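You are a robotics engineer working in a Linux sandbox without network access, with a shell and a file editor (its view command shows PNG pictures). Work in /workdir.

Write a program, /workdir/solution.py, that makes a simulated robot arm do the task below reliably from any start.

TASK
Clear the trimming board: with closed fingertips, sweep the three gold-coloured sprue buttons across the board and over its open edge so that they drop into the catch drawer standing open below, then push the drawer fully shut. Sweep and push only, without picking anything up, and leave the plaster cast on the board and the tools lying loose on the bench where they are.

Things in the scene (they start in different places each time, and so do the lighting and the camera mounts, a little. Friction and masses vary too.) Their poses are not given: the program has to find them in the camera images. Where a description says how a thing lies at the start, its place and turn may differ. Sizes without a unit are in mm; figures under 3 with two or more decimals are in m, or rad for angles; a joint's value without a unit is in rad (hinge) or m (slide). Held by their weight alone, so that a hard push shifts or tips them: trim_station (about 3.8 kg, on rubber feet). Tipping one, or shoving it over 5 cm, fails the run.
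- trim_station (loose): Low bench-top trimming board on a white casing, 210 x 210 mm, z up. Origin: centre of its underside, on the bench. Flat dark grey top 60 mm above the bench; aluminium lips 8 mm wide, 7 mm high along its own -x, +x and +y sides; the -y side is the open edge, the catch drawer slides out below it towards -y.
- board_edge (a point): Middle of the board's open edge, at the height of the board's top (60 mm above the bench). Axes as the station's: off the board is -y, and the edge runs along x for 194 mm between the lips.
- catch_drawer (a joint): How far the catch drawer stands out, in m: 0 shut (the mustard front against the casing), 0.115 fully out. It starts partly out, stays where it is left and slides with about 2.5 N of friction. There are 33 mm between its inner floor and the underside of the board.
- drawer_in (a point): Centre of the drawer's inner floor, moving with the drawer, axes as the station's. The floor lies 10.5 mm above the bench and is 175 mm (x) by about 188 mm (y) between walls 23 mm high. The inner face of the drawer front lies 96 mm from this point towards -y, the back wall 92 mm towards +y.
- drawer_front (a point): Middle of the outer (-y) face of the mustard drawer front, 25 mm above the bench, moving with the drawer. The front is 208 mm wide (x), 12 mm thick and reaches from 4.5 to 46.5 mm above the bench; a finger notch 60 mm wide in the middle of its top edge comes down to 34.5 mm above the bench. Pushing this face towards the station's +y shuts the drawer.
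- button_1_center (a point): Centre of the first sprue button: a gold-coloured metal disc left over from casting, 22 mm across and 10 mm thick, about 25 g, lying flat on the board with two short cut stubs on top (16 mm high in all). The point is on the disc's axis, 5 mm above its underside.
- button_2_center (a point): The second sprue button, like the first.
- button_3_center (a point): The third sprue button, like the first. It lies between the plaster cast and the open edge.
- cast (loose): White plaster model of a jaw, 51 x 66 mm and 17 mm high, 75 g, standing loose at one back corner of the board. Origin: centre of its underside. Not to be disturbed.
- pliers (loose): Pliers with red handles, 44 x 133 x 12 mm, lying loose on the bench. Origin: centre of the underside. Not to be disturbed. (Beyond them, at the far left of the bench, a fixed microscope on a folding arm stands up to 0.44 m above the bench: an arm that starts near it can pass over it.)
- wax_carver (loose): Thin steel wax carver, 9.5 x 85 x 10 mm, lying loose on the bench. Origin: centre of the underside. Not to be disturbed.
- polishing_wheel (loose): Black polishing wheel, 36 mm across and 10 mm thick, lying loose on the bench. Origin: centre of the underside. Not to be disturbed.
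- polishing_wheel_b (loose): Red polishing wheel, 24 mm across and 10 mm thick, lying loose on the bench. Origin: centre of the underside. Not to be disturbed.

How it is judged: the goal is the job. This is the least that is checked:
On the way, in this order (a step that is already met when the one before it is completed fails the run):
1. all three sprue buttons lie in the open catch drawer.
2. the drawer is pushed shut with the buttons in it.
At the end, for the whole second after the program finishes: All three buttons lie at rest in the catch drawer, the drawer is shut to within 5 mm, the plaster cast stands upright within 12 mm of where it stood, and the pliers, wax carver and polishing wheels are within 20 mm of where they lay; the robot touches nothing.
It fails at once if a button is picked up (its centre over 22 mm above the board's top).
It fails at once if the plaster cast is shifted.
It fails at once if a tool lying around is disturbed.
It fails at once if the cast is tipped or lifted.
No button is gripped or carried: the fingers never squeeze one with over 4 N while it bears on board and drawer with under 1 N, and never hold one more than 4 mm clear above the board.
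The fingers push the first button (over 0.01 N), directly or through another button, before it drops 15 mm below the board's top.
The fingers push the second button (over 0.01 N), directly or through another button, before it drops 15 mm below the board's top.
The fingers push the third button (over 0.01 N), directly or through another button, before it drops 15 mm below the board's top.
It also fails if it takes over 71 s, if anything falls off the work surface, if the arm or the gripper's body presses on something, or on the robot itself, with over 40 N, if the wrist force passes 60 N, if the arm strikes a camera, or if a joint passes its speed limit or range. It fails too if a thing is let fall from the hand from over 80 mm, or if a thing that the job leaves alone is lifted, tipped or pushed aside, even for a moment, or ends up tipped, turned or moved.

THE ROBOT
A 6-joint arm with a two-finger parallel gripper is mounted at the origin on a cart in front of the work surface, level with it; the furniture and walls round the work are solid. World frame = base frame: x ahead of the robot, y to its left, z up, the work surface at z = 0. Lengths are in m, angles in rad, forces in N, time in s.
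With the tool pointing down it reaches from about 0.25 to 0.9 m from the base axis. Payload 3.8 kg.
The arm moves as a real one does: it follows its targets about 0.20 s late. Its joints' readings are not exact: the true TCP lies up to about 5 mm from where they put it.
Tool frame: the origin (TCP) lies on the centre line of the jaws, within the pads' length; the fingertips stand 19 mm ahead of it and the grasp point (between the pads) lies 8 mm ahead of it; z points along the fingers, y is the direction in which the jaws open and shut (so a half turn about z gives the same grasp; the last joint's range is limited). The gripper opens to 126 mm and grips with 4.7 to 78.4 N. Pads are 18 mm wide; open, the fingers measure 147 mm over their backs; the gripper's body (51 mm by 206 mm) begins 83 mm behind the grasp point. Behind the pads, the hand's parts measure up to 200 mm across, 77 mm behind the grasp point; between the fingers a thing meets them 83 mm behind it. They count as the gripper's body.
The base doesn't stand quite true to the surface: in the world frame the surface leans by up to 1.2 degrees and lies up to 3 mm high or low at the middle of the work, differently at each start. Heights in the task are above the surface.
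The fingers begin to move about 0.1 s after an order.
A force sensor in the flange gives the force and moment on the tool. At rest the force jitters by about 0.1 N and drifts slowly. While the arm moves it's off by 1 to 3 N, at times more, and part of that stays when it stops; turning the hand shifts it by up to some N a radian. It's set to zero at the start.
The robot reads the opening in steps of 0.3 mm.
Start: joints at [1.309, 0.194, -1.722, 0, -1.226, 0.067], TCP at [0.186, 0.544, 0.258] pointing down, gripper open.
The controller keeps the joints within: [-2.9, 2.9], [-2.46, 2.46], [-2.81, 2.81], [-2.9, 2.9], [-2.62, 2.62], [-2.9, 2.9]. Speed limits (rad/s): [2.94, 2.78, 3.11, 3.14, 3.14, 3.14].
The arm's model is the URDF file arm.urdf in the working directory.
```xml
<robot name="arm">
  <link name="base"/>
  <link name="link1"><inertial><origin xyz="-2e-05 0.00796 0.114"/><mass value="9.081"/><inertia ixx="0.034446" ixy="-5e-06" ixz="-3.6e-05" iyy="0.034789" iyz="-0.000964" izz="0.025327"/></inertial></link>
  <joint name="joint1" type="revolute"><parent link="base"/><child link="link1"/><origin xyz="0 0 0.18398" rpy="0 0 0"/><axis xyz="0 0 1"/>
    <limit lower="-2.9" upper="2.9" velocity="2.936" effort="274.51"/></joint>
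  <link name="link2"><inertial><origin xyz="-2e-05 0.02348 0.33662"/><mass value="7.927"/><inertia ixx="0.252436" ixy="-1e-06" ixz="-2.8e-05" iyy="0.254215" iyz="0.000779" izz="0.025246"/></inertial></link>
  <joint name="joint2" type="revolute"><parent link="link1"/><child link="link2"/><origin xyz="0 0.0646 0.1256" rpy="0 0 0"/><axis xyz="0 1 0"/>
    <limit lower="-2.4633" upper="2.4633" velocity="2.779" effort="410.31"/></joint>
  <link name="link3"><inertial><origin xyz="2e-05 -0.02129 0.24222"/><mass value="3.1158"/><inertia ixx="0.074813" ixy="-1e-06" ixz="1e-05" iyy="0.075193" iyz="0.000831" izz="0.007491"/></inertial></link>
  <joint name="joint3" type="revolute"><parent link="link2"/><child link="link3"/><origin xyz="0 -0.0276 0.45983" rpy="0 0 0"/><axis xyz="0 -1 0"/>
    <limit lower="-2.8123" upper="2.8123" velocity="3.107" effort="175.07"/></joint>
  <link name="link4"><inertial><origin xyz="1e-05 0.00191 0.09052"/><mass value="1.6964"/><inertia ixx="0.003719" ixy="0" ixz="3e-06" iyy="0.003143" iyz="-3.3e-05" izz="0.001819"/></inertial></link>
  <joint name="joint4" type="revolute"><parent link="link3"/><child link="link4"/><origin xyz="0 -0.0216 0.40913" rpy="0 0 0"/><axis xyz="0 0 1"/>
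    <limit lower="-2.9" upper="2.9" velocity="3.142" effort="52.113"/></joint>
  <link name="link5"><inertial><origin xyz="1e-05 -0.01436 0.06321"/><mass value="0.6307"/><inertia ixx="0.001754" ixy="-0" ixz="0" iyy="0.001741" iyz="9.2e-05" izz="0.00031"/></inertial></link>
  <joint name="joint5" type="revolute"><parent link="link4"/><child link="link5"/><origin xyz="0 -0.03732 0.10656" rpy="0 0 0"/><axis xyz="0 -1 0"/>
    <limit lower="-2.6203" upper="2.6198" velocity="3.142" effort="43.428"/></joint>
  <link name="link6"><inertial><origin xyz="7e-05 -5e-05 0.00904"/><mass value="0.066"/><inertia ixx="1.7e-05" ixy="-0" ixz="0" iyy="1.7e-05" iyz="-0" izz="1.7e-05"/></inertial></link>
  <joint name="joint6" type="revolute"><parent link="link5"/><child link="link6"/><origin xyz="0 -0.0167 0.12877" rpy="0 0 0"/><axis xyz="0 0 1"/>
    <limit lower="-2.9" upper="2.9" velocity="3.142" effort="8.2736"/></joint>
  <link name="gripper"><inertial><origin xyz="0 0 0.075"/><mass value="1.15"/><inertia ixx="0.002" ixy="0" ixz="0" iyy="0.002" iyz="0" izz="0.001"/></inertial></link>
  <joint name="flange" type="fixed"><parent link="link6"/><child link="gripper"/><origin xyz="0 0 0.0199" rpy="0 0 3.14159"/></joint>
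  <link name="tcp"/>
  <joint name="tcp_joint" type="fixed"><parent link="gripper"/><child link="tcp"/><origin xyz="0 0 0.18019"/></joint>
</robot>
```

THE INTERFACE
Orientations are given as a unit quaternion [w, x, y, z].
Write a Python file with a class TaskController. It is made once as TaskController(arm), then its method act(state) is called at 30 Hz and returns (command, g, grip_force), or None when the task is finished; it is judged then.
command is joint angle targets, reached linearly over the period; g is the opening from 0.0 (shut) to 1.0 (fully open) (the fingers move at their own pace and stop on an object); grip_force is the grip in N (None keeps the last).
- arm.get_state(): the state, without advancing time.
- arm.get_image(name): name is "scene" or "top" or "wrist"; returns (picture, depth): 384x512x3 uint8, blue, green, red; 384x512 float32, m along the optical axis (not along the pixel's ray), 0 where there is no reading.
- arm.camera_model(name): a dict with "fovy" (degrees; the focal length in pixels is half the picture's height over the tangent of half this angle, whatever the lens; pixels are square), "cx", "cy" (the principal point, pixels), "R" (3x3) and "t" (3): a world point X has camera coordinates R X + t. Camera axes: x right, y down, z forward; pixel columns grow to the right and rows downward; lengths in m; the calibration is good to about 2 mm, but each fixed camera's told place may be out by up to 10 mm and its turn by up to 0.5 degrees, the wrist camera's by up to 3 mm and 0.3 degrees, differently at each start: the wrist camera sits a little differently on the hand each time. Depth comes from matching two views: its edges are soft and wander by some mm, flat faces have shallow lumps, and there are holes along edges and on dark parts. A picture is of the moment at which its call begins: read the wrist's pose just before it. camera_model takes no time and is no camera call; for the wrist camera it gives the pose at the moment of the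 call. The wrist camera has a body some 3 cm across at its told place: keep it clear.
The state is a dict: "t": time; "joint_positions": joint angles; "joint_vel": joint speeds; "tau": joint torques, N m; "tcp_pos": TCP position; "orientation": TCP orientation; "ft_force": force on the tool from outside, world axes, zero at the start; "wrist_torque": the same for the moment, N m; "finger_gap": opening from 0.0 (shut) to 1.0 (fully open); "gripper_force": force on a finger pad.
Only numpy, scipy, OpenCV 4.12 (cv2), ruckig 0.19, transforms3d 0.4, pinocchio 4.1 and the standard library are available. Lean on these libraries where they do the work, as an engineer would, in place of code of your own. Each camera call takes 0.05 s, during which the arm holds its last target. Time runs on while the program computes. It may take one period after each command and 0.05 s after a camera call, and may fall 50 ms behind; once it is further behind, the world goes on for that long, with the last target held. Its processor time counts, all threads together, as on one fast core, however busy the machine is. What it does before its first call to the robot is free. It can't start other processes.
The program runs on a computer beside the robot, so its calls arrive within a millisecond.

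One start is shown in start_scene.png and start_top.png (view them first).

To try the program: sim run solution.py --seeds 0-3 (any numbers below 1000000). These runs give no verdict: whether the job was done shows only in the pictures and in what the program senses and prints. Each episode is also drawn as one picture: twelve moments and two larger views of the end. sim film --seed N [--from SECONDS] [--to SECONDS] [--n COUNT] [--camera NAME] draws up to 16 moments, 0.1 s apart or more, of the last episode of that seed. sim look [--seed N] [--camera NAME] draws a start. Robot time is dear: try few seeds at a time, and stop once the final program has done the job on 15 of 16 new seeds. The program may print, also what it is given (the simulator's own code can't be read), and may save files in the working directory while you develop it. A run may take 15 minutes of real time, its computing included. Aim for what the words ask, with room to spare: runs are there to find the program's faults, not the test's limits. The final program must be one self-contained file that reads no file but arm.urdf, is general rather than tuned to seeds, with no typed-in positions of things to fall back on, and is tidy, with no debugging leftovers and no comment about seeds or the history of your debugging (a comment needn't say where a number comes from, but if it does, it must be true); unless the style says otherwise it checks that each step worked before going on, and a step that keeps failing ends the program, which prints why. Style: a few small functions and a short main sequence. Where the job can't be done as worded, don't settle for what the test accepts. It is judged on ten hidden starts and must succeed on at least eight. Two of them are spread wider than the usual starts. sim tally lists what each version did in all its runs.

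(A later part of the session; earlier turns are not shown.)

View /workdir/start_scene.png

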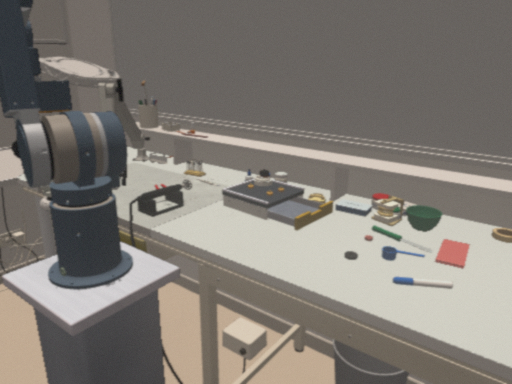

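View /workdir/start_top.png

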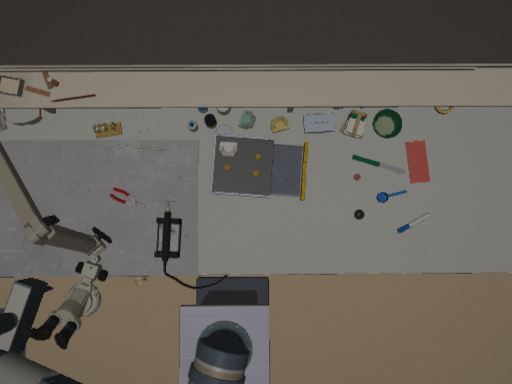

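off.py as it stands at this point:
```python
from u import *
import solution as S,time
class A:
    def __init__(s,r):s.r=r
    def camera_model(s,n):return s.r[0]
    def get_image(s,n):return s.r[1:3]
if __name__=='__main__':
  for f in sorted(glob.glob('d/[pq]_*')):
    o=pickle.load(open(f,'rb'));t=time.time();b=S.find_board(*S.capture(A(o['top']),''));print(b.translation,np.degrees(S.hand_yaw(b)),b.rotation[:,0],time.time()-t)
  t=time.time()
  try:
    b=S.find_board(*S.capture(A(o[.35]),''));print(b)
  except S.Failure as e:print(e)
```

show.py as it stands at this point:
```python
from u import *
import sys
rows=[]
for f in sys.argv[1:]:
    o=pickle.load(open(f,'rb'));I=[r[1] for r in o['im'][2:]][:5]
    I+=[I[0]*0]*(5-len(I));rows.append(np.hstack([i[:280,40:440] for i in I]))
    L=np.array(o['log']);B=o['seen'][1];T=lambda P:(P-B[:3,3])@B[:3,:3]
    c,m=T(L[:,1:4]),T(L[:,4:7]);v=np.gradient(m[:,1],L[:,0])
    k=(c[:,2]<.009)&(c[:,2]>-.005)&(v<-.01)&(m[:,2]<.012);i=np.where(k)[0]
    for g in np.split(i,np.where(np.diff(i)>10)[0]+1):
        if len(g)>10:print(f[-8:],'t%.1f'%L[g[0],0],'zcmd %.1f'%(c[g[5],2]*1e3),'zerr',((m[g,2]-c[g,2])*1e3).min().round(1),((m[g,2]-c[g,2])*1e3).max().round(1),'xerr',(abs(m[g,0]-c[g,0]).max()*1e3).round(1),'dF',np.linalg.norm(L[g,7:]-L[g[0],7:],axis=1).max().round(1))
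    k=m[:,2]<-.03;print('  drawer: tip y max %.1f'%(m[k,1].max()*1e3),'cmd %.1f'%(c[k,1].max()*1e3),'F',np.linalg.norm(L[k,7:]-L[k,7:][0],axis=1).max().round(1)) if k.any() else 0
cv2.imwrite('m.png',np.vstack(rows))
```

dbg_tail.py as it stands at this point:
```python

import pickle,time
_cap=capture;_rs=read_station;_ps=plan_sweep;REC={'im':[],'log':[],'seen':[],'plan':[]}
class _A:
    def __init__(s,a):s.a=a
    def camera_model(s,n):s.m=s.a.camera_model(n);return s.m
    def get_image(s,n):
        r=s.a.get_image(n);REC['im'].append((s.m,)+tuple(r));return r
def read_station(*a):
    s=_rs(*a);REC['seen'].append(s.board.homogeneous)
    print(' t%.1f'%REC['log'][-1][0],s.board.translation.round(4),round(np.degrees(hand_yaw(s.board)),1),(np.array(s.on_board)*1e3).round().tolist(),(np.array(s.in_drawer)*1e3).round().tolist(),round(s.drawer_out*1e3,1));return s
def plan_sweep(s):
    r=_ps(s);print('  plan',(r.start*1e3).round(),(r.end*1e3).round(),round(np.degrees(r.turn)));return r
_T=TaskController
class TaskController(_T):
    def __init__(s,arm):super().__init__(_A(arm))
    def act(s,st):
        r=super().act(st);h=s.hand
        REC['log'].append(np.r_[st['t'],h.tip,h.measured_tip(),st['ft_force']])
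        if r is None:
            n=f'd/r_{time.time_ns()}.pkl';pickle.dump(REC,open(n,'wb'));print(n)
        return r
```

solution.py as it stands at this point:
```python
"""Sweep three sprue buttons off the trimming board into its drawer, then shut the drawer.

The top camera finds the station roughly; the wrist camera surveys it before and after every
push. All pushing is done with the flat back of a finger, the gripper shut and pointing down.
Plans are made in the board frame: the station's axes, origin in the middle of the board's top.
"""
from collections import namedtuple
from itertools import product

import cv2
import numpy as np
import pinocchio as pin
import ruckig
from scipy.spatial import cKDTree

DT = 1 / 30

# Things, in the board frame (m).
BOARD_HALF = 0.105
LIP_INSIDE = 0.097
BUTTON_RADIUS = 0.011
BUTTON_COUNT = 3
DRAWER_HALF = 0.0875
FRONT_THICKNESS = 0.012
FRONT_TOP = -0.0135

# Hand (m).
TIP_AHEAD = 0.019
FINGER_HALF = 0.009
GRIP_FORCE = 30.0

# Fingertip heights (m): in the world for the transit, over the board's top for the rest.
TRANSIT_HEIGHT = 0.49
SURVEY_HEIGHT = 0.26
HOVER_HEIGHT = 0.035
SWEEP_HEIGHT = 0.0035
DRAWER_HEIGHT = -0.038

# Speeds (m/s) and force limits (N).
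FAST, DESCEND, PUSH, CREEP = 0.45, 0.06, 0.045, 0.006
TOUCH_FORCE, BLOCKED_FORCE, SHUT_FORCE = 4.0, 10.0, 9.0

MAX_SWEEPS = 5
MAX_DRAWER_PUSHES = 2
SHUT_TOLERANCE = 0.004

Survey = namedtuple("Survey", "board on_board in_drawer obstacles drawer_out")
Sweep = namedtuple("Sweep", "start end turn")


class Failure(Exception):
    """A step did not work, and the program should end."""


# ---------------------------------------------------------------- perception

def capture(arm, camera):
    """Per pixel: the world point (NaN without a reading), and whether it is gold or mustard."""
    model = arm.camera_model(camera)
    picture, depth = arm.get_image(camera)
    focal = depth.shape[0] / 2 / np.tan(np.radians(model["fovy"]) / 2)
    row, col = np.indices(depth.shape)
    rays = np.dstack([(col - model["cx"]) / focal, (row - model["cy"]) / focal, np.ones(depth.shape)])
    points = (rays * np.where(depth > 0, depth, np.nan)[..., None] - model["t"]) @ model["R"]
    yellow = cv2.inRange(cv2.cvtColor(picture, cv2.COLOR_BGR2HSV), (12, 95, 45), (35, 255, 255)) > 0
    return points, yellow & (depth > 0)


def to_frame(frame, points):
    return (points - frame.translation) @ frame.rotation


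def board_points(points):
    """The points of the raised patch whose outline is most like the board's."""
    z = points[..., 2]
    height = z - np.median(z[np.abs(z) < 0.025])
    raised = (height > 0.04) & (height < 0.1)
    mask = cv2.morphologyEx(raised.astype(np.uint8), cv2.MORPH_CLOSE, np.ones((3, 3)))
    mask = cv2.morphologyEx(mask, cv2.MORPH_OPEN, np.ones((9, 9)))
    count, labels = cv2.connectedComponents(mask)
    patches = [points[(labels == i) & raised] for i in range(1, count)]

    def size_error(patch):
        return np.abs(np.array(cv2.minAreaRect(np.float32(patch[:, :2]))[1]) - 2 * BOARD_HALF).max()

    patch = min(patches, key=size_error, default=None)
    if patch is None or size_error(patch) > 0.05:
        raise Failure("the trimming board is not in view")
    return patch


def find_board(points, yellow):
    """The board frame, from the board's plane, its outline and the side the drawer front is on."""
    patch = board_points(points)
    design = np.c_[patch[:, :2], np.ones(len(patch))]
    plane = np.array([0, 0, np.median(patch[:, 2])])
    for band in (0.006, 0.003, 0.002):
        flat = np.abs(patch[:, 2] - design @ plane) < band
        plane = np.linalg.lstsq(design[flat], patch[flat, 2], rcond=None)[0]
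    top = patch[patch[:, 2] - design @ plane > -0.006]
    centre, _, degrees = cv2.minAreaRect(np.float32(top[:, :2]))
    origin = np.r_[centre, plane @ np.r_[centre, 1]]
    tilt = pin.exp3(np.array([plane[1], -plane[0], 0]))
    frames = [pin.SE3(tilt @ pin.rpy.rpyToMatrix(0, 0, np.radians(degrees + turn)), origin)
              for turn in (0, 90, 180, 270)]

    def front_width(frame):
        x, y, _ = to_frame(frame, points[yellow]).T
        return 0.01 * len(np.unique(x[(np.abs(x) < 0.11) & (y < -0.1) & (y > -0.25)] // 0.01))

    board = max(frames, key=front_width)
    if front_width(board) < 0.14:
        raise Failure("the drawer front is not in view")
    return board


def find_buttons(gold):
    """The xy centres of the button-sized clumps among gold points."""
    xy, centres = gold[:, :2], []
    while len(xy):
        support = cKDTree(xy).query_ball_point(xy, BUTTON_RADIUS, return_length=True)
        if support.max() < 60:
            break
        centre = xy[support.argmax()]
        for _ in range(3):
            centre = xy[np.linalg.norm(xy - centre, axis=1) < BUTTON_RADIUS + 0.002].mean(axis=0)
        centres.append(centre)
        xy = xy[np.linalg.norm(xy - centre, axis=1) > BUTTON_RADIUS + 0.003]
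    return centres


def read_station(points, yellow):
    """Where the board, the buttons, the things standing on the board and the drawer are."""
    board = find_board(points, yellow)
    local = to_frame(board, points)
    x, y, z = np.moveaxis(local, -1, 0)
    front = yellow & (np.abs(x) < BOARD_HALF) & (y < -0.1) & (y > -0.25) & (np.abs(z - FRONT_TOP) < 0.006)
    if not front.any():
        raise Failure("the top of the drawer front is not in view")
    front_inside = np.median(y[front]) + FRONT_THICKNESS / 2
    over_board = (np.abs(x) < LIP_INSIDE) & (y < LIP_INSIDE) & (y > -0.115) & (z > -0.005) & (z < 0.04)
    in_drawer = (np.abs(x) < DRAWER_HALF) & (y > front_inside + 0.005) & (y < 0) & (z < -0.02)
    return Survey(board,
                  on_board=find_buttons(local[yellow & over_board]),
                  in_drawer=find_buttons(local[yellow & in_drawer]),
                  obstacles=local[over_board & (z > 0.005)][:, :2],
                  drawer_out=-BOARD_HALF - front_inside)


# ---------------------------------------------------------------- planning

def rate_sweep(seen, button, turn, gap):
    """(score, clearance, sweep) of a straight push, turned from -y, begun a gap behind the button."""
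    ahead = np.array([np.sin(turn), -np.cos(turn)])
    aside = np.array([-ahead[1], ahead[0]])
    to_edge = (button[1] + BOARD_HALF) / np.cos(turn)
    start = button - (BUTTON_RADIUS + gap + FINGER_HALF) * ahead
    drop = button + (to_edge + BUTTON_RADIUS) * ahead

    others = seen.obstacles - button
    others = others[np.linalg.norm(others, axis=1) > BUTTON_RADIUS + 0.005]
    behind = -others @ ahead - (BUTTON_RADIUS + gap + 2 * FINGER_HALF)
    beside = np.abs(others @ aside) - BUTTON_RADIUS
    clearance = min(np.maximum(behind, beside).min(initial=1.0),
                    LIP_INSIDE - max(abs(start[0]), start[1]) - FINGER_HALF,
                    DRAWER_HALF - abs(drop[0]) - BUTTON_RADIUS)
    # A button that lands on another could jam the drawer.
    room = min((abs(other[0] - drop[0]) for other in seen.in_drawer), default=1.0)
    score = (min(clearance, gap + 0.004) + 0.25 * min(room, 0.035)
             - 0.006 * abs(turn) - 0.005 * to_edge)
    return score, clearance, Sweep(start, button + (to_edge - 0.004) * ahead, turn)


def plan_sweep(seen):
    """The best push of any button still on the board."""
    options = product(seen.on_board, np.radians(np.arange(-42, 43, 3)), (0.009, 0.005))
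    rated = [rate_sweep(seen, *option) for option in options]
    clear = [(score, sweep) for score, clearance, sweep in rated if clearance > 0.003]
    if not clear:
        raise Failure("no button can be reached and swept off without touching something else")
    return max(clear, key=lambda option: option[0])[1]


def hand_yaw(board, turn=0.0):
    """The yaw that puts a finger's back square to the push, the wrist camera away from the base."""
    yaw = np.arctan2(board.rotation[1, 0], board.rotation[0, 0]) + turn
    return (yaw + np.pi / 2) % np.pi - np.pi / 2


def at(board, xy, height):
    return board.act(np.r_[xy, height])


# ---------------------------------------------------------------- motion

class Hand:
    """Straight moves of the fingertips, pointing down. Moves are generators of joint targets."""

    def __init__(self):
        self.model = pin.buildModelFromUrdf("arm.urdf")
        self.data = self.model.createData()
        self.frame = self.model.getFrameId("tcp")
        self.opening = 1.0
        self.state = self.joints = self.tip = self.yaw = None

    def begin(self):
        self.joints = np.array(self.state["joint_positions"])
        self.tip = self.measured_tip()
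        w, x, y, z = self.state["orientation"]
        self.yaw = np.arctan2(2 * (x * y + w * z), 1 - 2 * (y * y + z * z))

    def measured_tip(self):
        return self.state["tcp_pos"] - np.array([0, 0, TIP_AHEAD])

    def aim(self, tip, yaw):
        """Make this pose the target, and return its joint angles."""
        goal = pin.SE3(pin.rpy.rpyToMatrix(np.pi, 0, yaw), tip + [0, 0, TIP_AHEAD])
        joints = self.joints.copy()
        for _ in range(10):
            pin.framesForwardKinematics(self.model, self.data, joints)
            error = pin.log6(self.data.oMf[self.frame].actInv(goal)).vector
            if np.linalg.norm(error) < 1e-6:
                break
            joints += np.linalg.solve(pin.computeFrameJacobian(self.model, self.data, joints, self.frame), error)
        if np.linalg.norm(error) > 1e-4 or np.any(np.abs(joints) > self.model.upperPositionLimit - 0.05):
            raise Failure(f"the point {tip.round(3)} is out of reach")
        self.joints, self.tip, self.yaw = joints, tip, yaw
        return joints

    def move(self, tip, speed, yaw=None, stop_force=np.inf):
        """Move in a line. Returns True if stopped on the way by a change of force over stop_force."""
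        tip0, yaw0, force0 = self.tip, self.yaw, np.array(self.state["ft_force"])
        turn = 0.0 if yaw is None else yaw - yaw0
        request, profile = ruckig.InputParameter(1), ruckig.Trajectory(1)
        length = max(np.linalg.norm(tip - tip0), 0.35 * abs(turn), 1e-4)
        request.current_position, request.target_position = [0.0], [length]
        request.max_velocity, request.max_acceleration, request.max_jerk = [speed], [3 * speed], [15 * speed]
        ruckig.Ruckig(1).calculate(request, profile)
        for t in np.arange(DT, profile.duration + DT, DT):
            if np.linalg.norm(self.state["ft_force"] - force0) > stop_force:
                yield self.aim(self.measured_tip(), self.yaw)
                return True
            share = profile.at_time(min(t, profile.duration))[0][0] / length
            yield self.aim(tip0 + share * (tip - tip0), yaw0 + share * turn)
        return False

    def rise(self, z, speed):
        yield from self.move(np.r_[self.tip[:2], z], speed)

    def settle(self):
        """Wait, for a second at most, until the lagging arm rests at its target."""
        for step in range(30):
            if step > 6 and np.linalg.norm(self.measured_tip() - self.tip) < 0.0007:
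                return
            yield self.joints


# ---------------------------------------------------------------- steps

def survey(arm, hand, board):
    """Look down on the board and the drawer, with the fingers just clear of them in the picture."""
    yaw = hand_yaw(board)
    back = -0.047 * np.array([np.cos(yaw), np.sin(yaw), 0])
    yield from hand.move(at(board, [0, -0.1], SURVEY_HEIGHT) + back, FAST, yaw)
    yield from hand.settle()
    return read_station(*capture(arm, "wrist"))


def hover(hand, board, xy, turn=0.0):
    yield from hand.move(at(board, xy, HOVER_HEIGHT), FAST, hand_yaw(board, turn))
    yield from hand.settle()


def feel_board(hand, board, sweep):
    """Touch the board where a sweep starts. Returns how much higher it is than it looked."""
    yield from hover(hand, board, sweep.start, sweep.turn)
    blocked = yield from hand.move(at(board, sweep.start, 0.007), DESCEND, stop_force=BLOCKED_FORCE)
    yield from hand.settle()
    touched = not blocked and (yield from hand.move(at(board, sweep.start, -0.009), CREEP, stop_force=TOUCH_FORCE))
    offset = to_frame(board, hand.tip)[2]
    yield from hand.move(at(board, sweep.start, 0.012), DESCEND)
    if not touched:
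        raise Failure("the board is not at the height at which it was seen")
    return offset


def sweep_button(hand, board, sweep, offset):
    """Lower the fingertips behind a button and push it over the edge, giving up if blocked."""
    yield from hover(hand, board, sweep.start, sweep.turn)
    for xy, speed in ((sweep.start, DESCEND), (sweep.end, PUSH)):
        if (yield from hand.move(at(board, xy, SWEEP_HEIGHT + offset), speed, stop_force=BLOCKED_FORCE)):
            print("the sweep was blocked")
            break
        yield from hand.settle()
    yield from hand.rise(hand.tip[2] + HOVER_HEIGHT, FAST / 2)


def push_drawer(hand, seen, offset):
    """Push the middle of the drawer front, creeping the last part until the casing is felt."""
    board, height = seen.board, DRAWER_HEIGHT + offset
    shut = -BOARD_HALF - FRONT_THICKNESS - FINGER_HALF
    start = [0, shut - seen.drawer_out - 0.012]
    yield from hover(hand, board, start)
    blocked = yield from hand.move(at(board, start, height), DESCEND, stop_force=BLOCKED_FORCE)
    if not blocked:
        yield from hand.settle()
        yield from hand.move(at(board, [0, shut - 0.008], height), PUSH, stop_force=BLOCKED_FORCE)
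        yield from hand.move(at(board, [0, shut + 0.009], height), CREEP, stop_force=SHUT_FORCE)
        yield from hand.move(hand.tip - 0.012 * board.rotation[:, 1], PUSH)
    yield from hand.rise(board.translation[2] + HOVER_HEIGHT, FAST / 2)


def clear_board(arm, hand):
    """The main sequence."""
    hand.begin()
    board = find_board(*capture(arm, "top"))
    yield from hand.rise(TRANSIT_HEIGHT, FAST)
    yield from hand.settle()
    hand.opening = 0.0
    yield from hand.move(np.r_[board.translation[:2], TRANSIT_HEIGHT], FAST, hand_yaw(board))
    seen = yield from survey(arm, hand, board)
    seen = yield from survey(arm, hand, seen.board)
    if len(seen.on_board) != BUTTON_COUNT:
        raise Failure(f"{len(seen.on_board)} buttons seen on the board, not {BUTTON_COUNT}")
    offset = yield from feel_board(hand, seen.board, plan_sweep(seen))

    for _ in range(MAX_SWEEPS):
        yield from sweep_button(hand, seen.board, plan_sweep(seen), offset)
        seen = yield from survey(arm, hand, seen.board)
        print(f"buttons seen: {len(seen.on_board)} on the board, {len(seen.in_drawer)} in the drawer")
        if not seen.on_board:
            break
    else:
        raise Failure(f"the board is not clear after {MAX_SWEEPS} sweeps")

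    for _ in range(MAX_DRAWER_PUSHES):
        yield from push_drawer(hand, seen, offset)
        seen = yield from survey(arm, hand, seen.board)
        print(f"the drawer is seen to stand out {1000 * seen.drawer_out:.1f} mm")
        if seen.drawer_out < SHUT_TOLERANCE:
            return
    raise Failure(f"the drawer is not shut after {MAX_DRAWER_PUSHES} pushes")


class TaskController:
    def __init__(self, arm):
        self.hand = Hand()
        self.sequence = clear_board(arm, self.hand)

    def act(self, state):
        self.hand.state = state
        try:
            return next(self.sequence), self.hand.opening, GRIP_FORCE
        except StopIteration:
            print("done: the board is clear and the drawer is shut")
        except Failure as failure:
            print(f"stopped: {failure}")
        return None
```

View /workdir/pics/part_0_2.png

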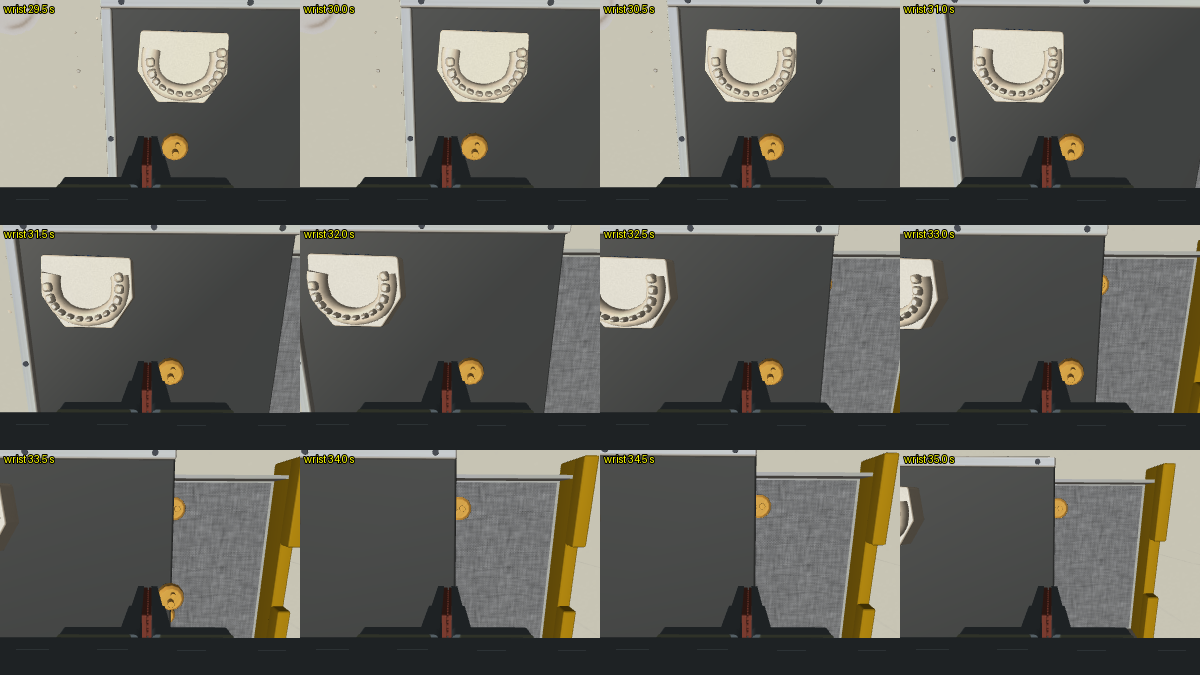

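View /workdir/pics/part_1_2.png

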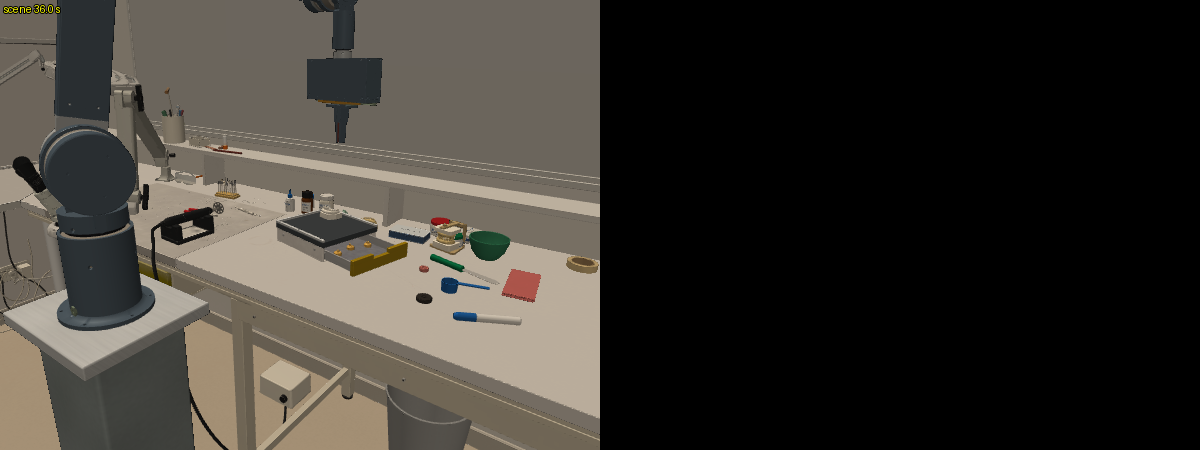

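```bash
cd /workdir; python3 - <<'E'
s=open('solution.py').read()
def rep(a,b):
    global s
    assert s.count(a)==1,a
    s=s.replace(a,b)
a=s.index('def rate_sweep');b=s.index('def hand_yaw')
s=s[:a]+'''def rate_sweep(seen, lanes, button, turn, gap):
    """(score, clearance, sweep) of a straight push, turned from -y, begun a gap behind the button."""
    ahead = np.array([np.sin(turn), -np.cos(turn)])
    aside = np.array([-ahead[1], ahead[0]])
    to_edge = (button[1] + BOARD_HALF) / np.cos(turn)
    start = button - (BUTTON_RADIUS + gap + FINGER_HALF) * ahead
    drop = button + (to_edge + BUTTON_RADIUS) * ahead

    def distance_from_path(xy):
        return np.maximum((start - xy) @ ahead - FINGER_HALF, np.abs((xy - start) @ aside) - BUTTON_RADIUS)

    others = [other for other in seen.on_board if other is not button]
    clearance = min(distance_from_path(seen.obstacles).min(initial=1.0),
                    LIP_INSIDE - max(abs(start[0]), start[1]) - FINGER_HALF,
                    DRAWER_HALF - abs(drop[0]) - BUTTON_RADIUS,
                    *(np.linalg.norm(other - start) - BUTTON_RADIUS - 1.4 * FINGER_HALF for other in others))
    in_the_way = sum(distance_from_path(other) < BUTTON_RADIUS + 0.004 for other in others)
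    # A button that lands on another could jam the drawer.
    room = min((abs(x - drop[0]) for x in lanes), default=1.0)
    score = (min(clearance, gap + 0.004) + 0.25 * min(room, 0.035)
             - 0.01 * in_the_way - 0.006 * abs(turn) - 0.005 * to_edge)
    return score, clearance, Sweep(start, button + (to_edge - 0.004) * ahead, turn)


def plan_sweep(seen, earlier=()):
    """The best push of any button still on the board, given the sweeps already made."""
    lanes = [button[0] for button in seen.in_drawer] + [sweep.end[0] for sweep in earlier]
    options = product(seen.on_board, np.radians(np.arange(-42, 43, 3)), (0.009, 0.005))
    rated = [rate_sweep(seen, lanes, *option) for option in options]
    clear = [(score, sweep) for score, clearance, sweep in rated if clearance > 0.003]
    if not clear:
        raise Failure("no button can be reached and swept off without touching something else")
    return max(clear, key=lambda option: option[0])[1]


'''+s[b:]
rep('''    return Survey(board,
                  on_board=find_buttons(local[yellow & over_board]),
                  in_drawer=find_buttons(local[yellow & in_drawer]),
                  obstacles=local[over_board & (z > 0.005)][:, :2],
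                  drawer_out=-BOARD_HALF - front_inside)
''','''    buttons = find_buttons(local[yellow & over_board])
    obstacles = local[over_board & (z > 0.005)][:, :2]
    for button in buttons:
        obstacles = obstacles[np.linalg.norm(obstacles - button, axis=1) > BUTTON_RADIUS + 0.005]
    return Survey(board, buttons, find_buttons(local[yellow & in_drawer]), obstacles, -BOARD_HALF - front_inside)
''')
rep('"""Where the board, the buttons, the things standing on the board and the drawer are."""','"""Where the board, the buttons, all else that stands on the board, and the drawer are."""')
rep('SWEEP_HEIGHT = 0.0035','SWEEP_HEIGHT = 0.0045')
rep('SURVEY_HEIGHT = 0.26','SURVEY_HEIGHT = 0.27')
rep('back = -0.047','back = -0.039')
rep('[0, -0.1], SURVEY','[0, -0.12], SURVEY')
rep('seen.drawer_out - 0.012]','seen.drawer_out - 0.015]')
rep('''        yield from hand.move(at(board, [0, shut - 0.008], height), PUSH, stop_force=BLOCKED_FORCE)
        yield from hand.move(at(board, [0, shut + 0.009], height), CREEP, stop_force=SHUT_FORCE)
''','''        for y, speed in ((shut - 0.011, PUSH), (shut + 0.008, CREEP)):
            if (yield from hand.move(at(board, [0, y], height), speed, stop_force=BLOCKED_FORCE)):
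                break
''')
rep('TOUCH_FORCE, BLOCKED_FORCE, SHUT_FORCE = 4.0, 10.0, 9.0','TOUCH_FORCE, BLOCKED_FORCE = 4.0, 10.0')
rep('''    for _ in range(MAX_SWEEPS):
        yield from sweep_button(hand, seen.board, plan_sweep(seen), offset)
''','''    sweeps = []
    for _ in range(MAX_SWEEPS):
        sweeps.append(plan_sweep(seen, sweeps))
        yield from sweep_button(hand, seen.board, sweeps[-1], offset)
''')
rep('''in the drawer")
        if not''','''in the open part of the drawer")
        if not''')
rep('''    seen = yield from survey(arm, hand, board)
    seen = yield from survey(arm, hand, seen.board)
''','''    seen = yield from survey(arm, hand, board)
    seen = yield from survey(arm, hand, seen.board)  # again, now with the whole board in the picture
''')
open('solution.py','w').write(s)
d=open('dbg_tail.py').read()
d=d.replace("def plan_sweep(s):\n    r=_ps(s)","def plan_sweep(s,*a):\n    r=_ps(s,*a)")
open('dbg_tail.py','w').write(d)
E
cat > off2.py <<'E'
from off import *
rng=np.random.default_rng(0)
o=pickle.load(open(sorted(glob.glob('d/r_*'))[0],'rb'))
s=S.read_station(*S.capture(A(o['im'][2]),''));ob=s.obstacles;c=ob[(abs(ob)<.09).all(1)];print(len(ob),c.min(0),c.max(0))
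fail=0;turns=[]
for i in range(300):
    while 1:
        B=[np.r_[rng.uniform(-.072,.01),rng.uniform(-.09,.06)] for _ in range(2)]+[np.r_[rng.uniform(.035,.074),rng.uniform(-.09,-.02)]]
        if min(np.linalg.norm(B[a]-B[b]) for a,b in((0,1),(0,2),(1,2)))>.026:break
    B0=list(B);E=[]
    try:
        while B:
            w=S.plan_sweep(s._replace(on_board=B),E);E.append(w);turns.append(np.degrees(w.turn))
            d=(w.end-w.start)/np.linalg.norm(w.end-w.start)
            B.pop(int(np.argmin([min(np.linalg.norm(w.start+g*d-b) for g in(.025,.029)) for b in B])))
    except S.Failure: fail+=1;print((np.array(B)*1e3).round().tolist())
print(fail,np.percentile(np.abs(turns),[50,75,90,99]))
# lighting robustness
for g in([.5,.5,.5],[1.4,1.4,1.4],[.75,1,1.15],[1.2,1,.85]):
    for k in(0,2):
        r=o['im'][k];r=(r[0],np.uint8(np.clip(r[1]*np.array(g),0,255)),r[2])
        try:
            if k: t=S.read_station(*S.capture(A(r),''));print(g,(np.array(t.on_board)*1e3).round().tolist(),t.drawer_out)
            else: print(np.degrees(S.hand_yaw(S.find_board(*S.capture(A(r),'')))))
        except S.Failure as e:print(g,k,e)
E
python3 off2.py
```

```bash
cd /workdir; cat solution.py dbg_tail.py > dbg.py; mkdir -p old; mv d/r_* old/; cp old/r_*1260.pkl d/r_0.pkl; sim run dbg.py --seeds 5-8; python3 show.py d/r_1*
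```

View /workdir/m.png

```text
3842 [0.03054391 0.00751559] [0.08658797 0.08001424]
[[67.0, -26.0]]
[[60.0, -25.0]]
[[59.0, -20.0]]
[[73.0, -23.0]]
[[52.0, -25.0]]
[[-32.0, 56.0]]
[[-44.0, 59.0]]
[[54.0, -21.0]]
[[67.0, -21.0]]
[[-40.0, 59.0]]
[[-46.0, 59.0]]
[[57.0, -21.0]]
[[70.0, -23.0]]
[[45.0, -25.0]]
[[-36.0, 59.0]]
[[61.0, -25.0]]
[[69.0, -23.0]]
[[37.0, -21.0]]
[[68.0, -23.0]]
[[-64.0, 59.0]]
[[68.0, -22.0]]
[[-9.0, 60.0]]
[[61.0, -26.0]]
[[-23.0, 58.0]]
[[52.0, -22.0]]
[[6.0, 58.0]]
[[46.0, -20.0]]
[[54.0, -24.0]]
[[38.0, -22.0]]
[[70.0, -26.0]]
[[50.0, -25.0]]
[[-41.0, 58.0]]
[[39.0, -21.0]]
[[-70.0, 59.0]]
[[62.0, -23.0]]
[[51.0, -26.0]]
36 [ 0.    6.   15.   37.11]
-15.314112928265127
[0.5, 0.5, 0.5] [[59.0, -49.0], [-42.0, -81.0], [-50.0, -11.0]] 0.10277012384616228
-15.314112928265127
[1.4, 1.4, 1.4] [[59.0, -49.0], [-50.0, -11.0], [-42.0, -81.0]] 0.10274828896774309
-15.314112928265127
[0.75, 1, 1.15] [[59.0, 15.0], [59.0, -49.0], [40.0, 40.0], [-42.0, -81.0], [-49.0, -11.0], [54.0, 61.0], [41.0, 21.0], [78.0, 15.0], [80.0, 94.0], [54.0, 94.0], [7.0, 95.0]] 0.10276109438958587
-15.314112928265127
[1.2, 1, 0.85] [[59.0, -49.0], [-50.0, -11.0], [-42.0, -81.0]] 0.10283581074894084
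```

```text
seed 5: ran (49.55 s)
  peaks (forces smoothed over 0.04 s; joint_speed as a share of its limit): {'wrist_N': 14.06, 'joint_speed': 0.35}
  printed:
     t5.5 [ 0.5967 -0.1308  0.0609] -9.5 [[41.0, -74.0], [-49.0, -5.0], [-44.0, -58.0]] [] 87.4
     t6.3 [ 0.596  -0.1301  0.0607] -8.8 [[41.0, -75.0], [-44.0, -58.0], [-48.0, -5.0]] [] 88.0
      plan [ 41. -46.] [  41. -101.] 0
      plan [ 41. -46.] [  41. -101.] 0
     t18.4 [ 0.5966 -0.1305  0.0607] -9.1 [[-44.0, -58.0], [-49.0, -5.0]] [[44.0, -114.0]] 87.4
    buttons seen: 2 on the board, 1 in the open part of the drawer
      plan [-63. -37.] [  -5. -102.] 42
     t26.7 [ 0.5961 -0.1307  0.0607] -8.9 [[-48.0, -5.0]] [[44.0, -114.0]] 87.2
    buttons seen: 1 on the board, 1 in the open part of the drawer
      plan [-48.  24.] [ -48. -101.] 0
     t35.7 [ 0.5963 -0.1304  0.0607] -9.0 [] [[-49.0, -116.0], [44.0, -114.0]] 87.3
    buttons seen: 0 on the board, 2 in the open part of the drawer
     t48.2 [ 0.5967 -0.1315  0.0607] -8.9 [] [] 0.1
    the drawer is seen to stand out 0.1 mm
    done: the board is clear and the drawer is shut
    d/r_1799221259607827265.pkl
seed 6: ran (50.68 s)
  peaks (forces smoothed over 0.04 s; joint_speed as a share of its limit): {'wrist_N': 13.81, 'joint_speed': 0.36}
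  printed:
     t5.2 [ 0.5147 -0.0584  0.0662] -6.4 [[60.0, -83.0], [-26.0, 36.0], [-30.0, -30.0]] [] 113.3
     t6.0 [ 0.5135 -0.0583  0.0662] -6.4 [[62.0, -82.0], [-29.0, -30.0], [-25.0, 37.0]] [] 113.4
      plan [ 62. -53.] [  62. -101.] 0
      plan [ 62. -53.] [  62. -101.] 0
     t18.1 [ 0.5139 -0.0579  0.0662] -6.4 [[-26.0, 36.0], [-29.0, -30.0]] [[62.0, -117.0]] 113.7
    buttons seen: 2 on the board, 1 in the open part of the drawer
      plan [-29.  -1.] [ -29. -101.] 0
     t26.7 [ 0.5146 -0.0583  0.0662] -6.4 [[-26.0, 37.0]] [[62.0, -117.0]] 113.0
    buttons seen: 1 on the board, 1 in the open part of the drawer
      plan [-32.  65.] [   3. -101.] 12
     t36.9 [ 0.5142 -0.0579  0.0661] -6.4 [] [[62.0, -117.0], [28.0, -113.0]] 113.7
    buttons seen: 0 on the board, 2 in the open part of the drawer
     t49.3 [ 0.5134 -0.0588  0.0662] -6.3 [] [] 0.5
    the drawer is seen to stand out 0.5 mm
    done: the board is clear and the drawer is shut
    d/r_1799221261950407646.pkl
seed 7: ran (49.75 s)
  peaks (forces smoothed over 0.04 s; joint_speed as a share of its limit): {'wrist_N': 14.11, 'joint_speed': 0.33}
  printed:
     t5.3 [ 0.5905 -0.0496  0.0647] -10.7 [[52.0, -51.0], [-15.0, -2.0], [-26.0, -60.0]] [] 94.9
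     t6.3 [ 0.5908 -0.0497  0.0648] -10.7 [[52.0, -51.0], [-15.0, -2.0], [-26.0, -59.0]] [] 94.9
      plan [ 52. -22.] [  52. -101.] 0
      plan [ 52. -22.] [  52. -101.] 0
     t19.1 [ 0.5902 -0.0498  0.0647] -10.9 [[-15.0, -1.0], [-25.0, -59.0]] [[65.0, -136.0]] 94.6
    buttons seen: 2 on the board, 1 in the open part of the drawer
      plan [-36. -32.] [  -9. -101.] 21
     t27.0 [ 0.5908 -0.0499  0.0647] -10.3 [[-15.0, -1.0]] [[62.0, -137.0], [2.0, -123.0]] 94.6
    buttons seen: 1 on the board, 2 in the open part of the drawer
      plan [-8. 27.] [ -42. -101.] -15
     t36.3 [ 0.5908 -0.0502  0.0648] -10.9 [] [[64.0, -136.0], [3.0, -122.0]] 94.0
    buttons seen: 0 on the board, 2 in the open part of the drawer
     t48.4 [ 0.5899 -0.0506  0.0647] -10.5 [] [] 1.2
    the drawer is seen to stand out 1.2 mm
    done: the board is clear and the drawer is shut
    d/r_1799221275059869023.pkl
seed 8: ran (49.78 s)
  peaks (forces smoothed over 0.04 s; joint_speed as a share of its limit): {'wrist_N': 15.63, 'joint_speed': 0.35}
  printed:
     t5.3 [ 0.5333 -0.0392  0.06  ] 5.4 [[0.0, -45.0], [-49.0, 14.0], [-51.0, -65.0]] [] 110.2
     t6.1 [ 0.5326 -0.0392  0.06  ] 5.1 [[-49.0, 14.0], [1.0, -44.0], [-50.0, -65.0]] [] 110.7
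      plan [-50. -36.] [ -50. -101.] 0
      plan [-50. -36.] [ -50. -101.] 0
     t17.9 [ 0.5333 -0.039   0.06  ] 5.7 [[0.0, -45.0], [-49.0, 14.0]] [[-52.0, -110.0]] 110.9
    buttons seen: 2 on the board, 1 in the open part of the drawer
      plan [  0. -16.] [   0. -101.] 0
     t26.1 [ 0.5329 -0.04    0.06  ] 5.2 [[-49.0, 15.0]] [[-51.0, -109.0]] 110.1
    buttons seen: 1 on the board, 1 in the open part of the drawer
      plan [-65.  39.] [  27. -102.] 33
     t36.0 [ 0.5323 -0.039   0.06  ] 5.3 [] [[29.0, -115.0], [-50.0, -111.0]] 111.3
    buttons seen: 0 on the board, 2 in the open part of the drawer
     t48.4 [ 0.533  -0.0398  0.06  ] 5.3 [] [] 1.3
    the drawer is seen to stand out 1.3 mm
    done: the board is clear and the drawer is shut
    d/r_1799221259455871563.pkl
seed 5 drawn, picture: /workdir/pics/film_12_5.png
seed 6 drawn, picture: /workdir/pics/film_12_6.png
seed 7 drawn, picture: /workdir/pics/film_12_7.png
seed 8 drawn, picture: /workdir/pics/film_12_8.png
4 run
1563.pkl t13.8 zcmd 5.8 zerr -2.1 0.0 xerr 3.0 dF 1.5
1563.pkl t21.5 zcmd 5.8 zerr -2.1 0.0 xerr 2.8 dF 1.2
1563.pkl t29.6 zcmd 5.7 zerr -2.3 0.1 xerr 8.4 dF 2.2
  drawer: tip y max -128.8 cmd -126.4 F 14.5
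7265.pkl t14.4 zcmd 3.6 zerr -2.2 -0.0 xerr 2.6 dF 1.2
7265.pkl t22.0 zcmd 3.6 zerr -2.5 0.0 xerr 8.9 dF 1.5
7265.pkl t30.4 zcmd 3.5 zerr -1.5 0.1 xerr 2.5 dF 1.5
  drawer: tip y max -127.4 cmd -124.4 F 14.9
7646.pkl t14.4 zcmd 2.5 zerr -2.0 -0.1 xerr 2.6 dF 1.4
7646.pkl t21.8 zcmd 2.6 zerr -1.5 0.0 xerr 2.4 dF 1.9
7646.pkl t30.4 zcmd 2.5 zerr -1.8 0.1 xerr 4.9 dF 1.9
  drawer: tip y max -128.5 cmd -126.1 F 14.6
9023.pkl t14.6 zcmd 3.6 zerr -0.7 0.0 xerr 1.3 dF 1.3
9023.pkl t22.7 zcmd 3.6 zerr -2.3 -0.0 xerr 6.8 dF 1.8
9023.pkl t30.8 zcmd 3.6 zerr -3.8 0.0 xerr 2.6 dF 1.5
  drawer: tip y max -130.1 cmd -127.5 F 14.8
```

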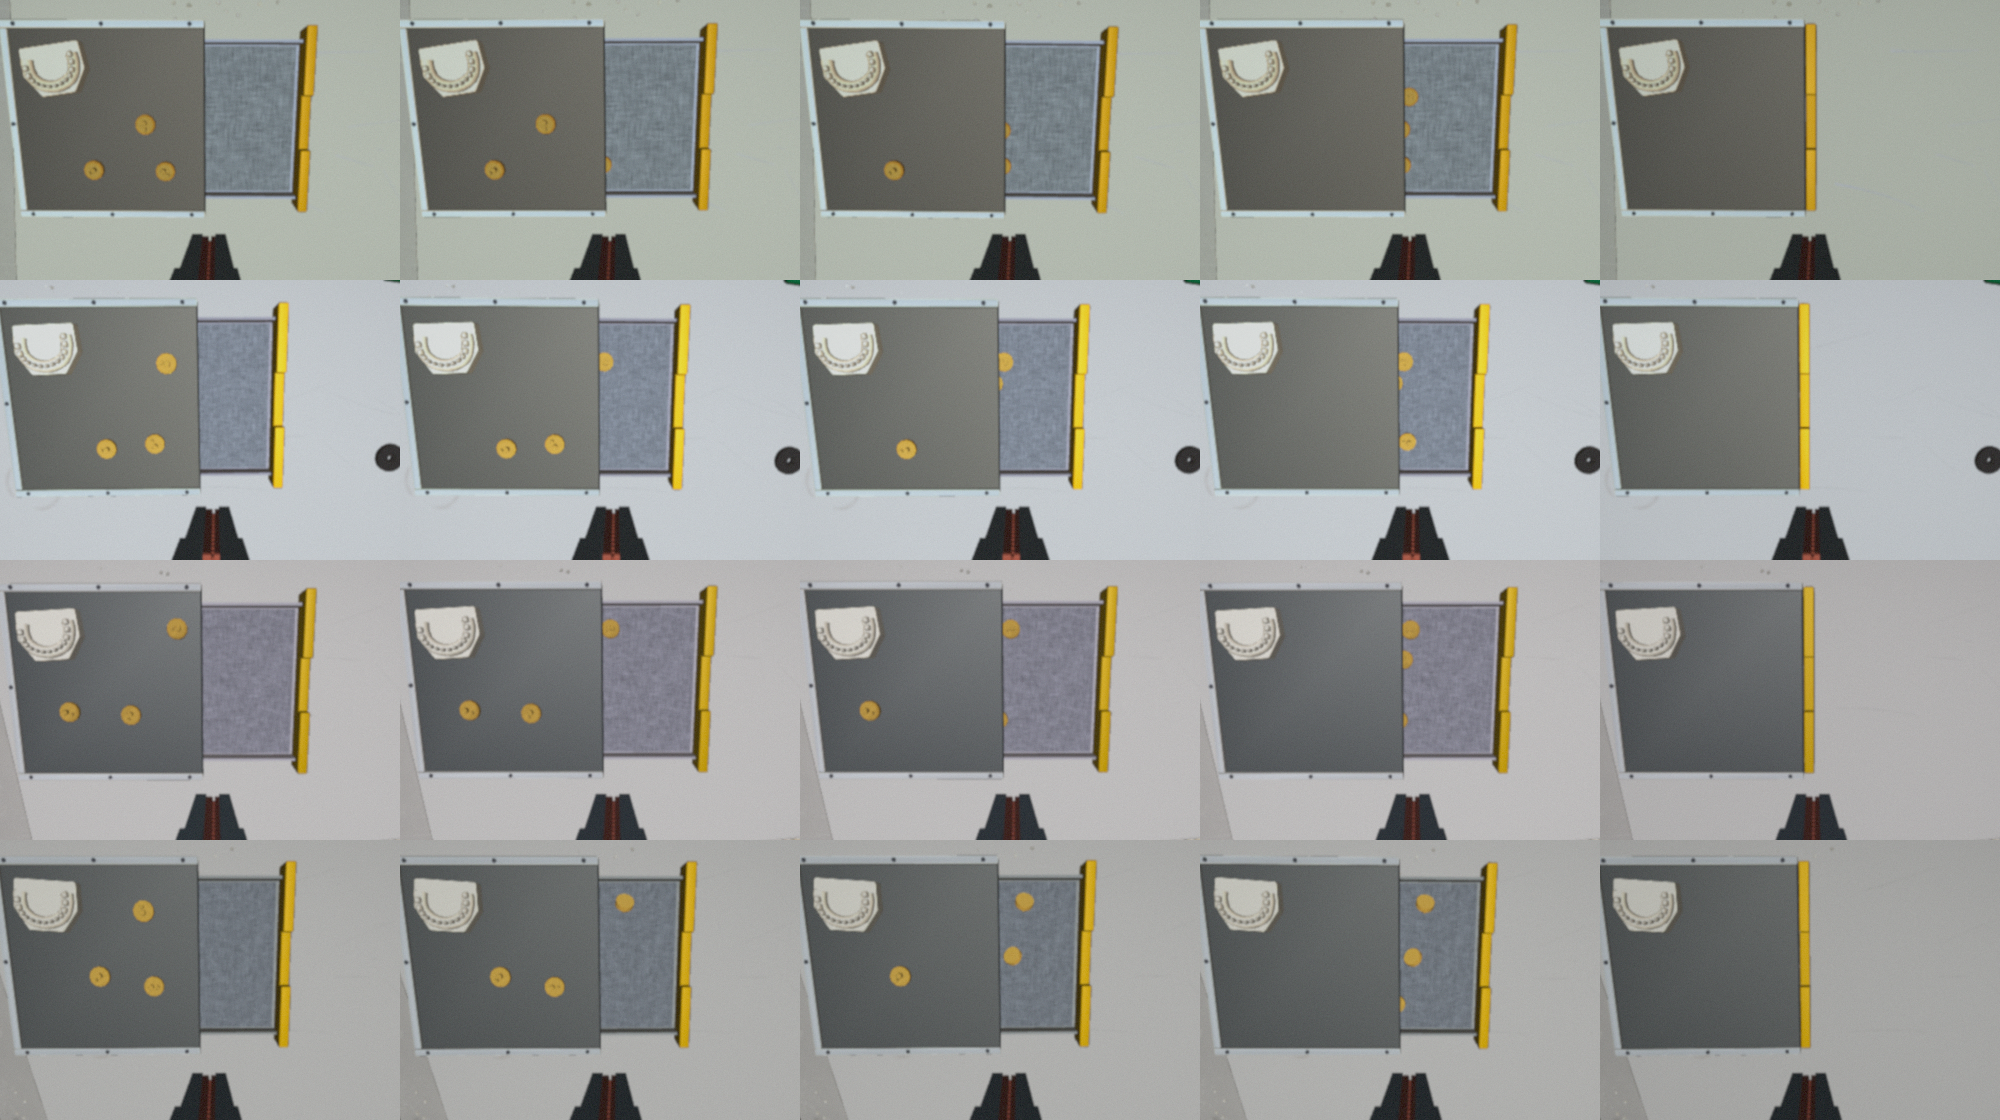

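```bash
cd /workdir; cat > off3.py <<'E'
from off import *
import sys
for f in sys.argv[1:]:
    o=pickle.load(open(f,'rb'));r=o['im'][2];P,Y=S.capture(A(r),'');s=S.read_station(P,Y);L=S.to_frame(s.board,P)
    h=cv2.cvtColor(r[1],cv2.COLOR_BGR2HSV);d=np.min([np.linalg.norm(L[...,:2]-b,axis=2) for b in s.on_board],0)
    on=(abs(L[...,:2])<.1).all(2)&(abs(L[...,2])<.03)
    print(f[-8:],'btn S',np.percentile(h[...,1][on&(d<.009)],[2,50]),'H',np.percentile(h[...,0][on&(d<.009)],[2,98]),'V',np.median(h[...,2][on&(d<.009)]),'cast S',np.percentile(h[...,1][on&(d>.02)&(L[...,2]>.008)],[50,99]),'board',np.percentile(h[...,1][on&(d>.02)&(L[...,2]<.003)],[50,99.9]))
E
python3 off3.py old/r_* d/r_1*; for s in 20 21 22 23 24 25 26 27 28 29 30 31; do sim look --seed $s --camera top; done >/dev/null; python3 -c "
import cv2,numpy as np
C=[cv2.resize(cv2.imread(f'pics/look_{i}.png')[95:255,180:400],(495,360),interpolation=cv2.INTER_CUBIC) for i in range(8,20)]
cv2.imwrite('m.png',np.vstack([np.hstack(C[i:i+4]) for i in (0,4,8)]))"; ls pics
```

View /workdir/m.png

```text
1260.pkl btn S [152. 159.] H [20. 22.] V 195.0 cast S [12. 43.] board [ 8. 23.]
0213.pkl btn S [154. 162.] H [19. 21.] V 186.0 cast S [16.   43.08] board [ 8. 28.]
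1563.pkl btn S [145. 155.] H [19. 23.] V 165.0 cast S [19. 59.] board [19. 39.]
7265.pkl btn S [152. 158.] H [21. 22.] V 204.0 cast S [ 7. 48.] board [10. 31.]
7646.pkl btn S [152. 158.] H [20. 21.] V 177.0 cast S [13. 31.] board [13. 28.]
9023.pkl btn S [153. 160.] H [21. 22.] V 183.0 cast S [14. 37.] board [11. 26.]
film_12_5.png
film_12_6.png
film_12_7.png
film_12_8.png
film_6_2.png
film_8_2.png
film_8_4.png
look_1.png
look_10.png
look_11.png
look_12.png
look_13.png
look_14.png
look_15.png
look_16.png
look_17.png
look_18.png
look_19.png
look_2.png
look_3.png
look_4.png
look_5.png
look_6.png
look_7.png
look_8.png
look_9.png
part_0_2.png
part_1_2.png
```

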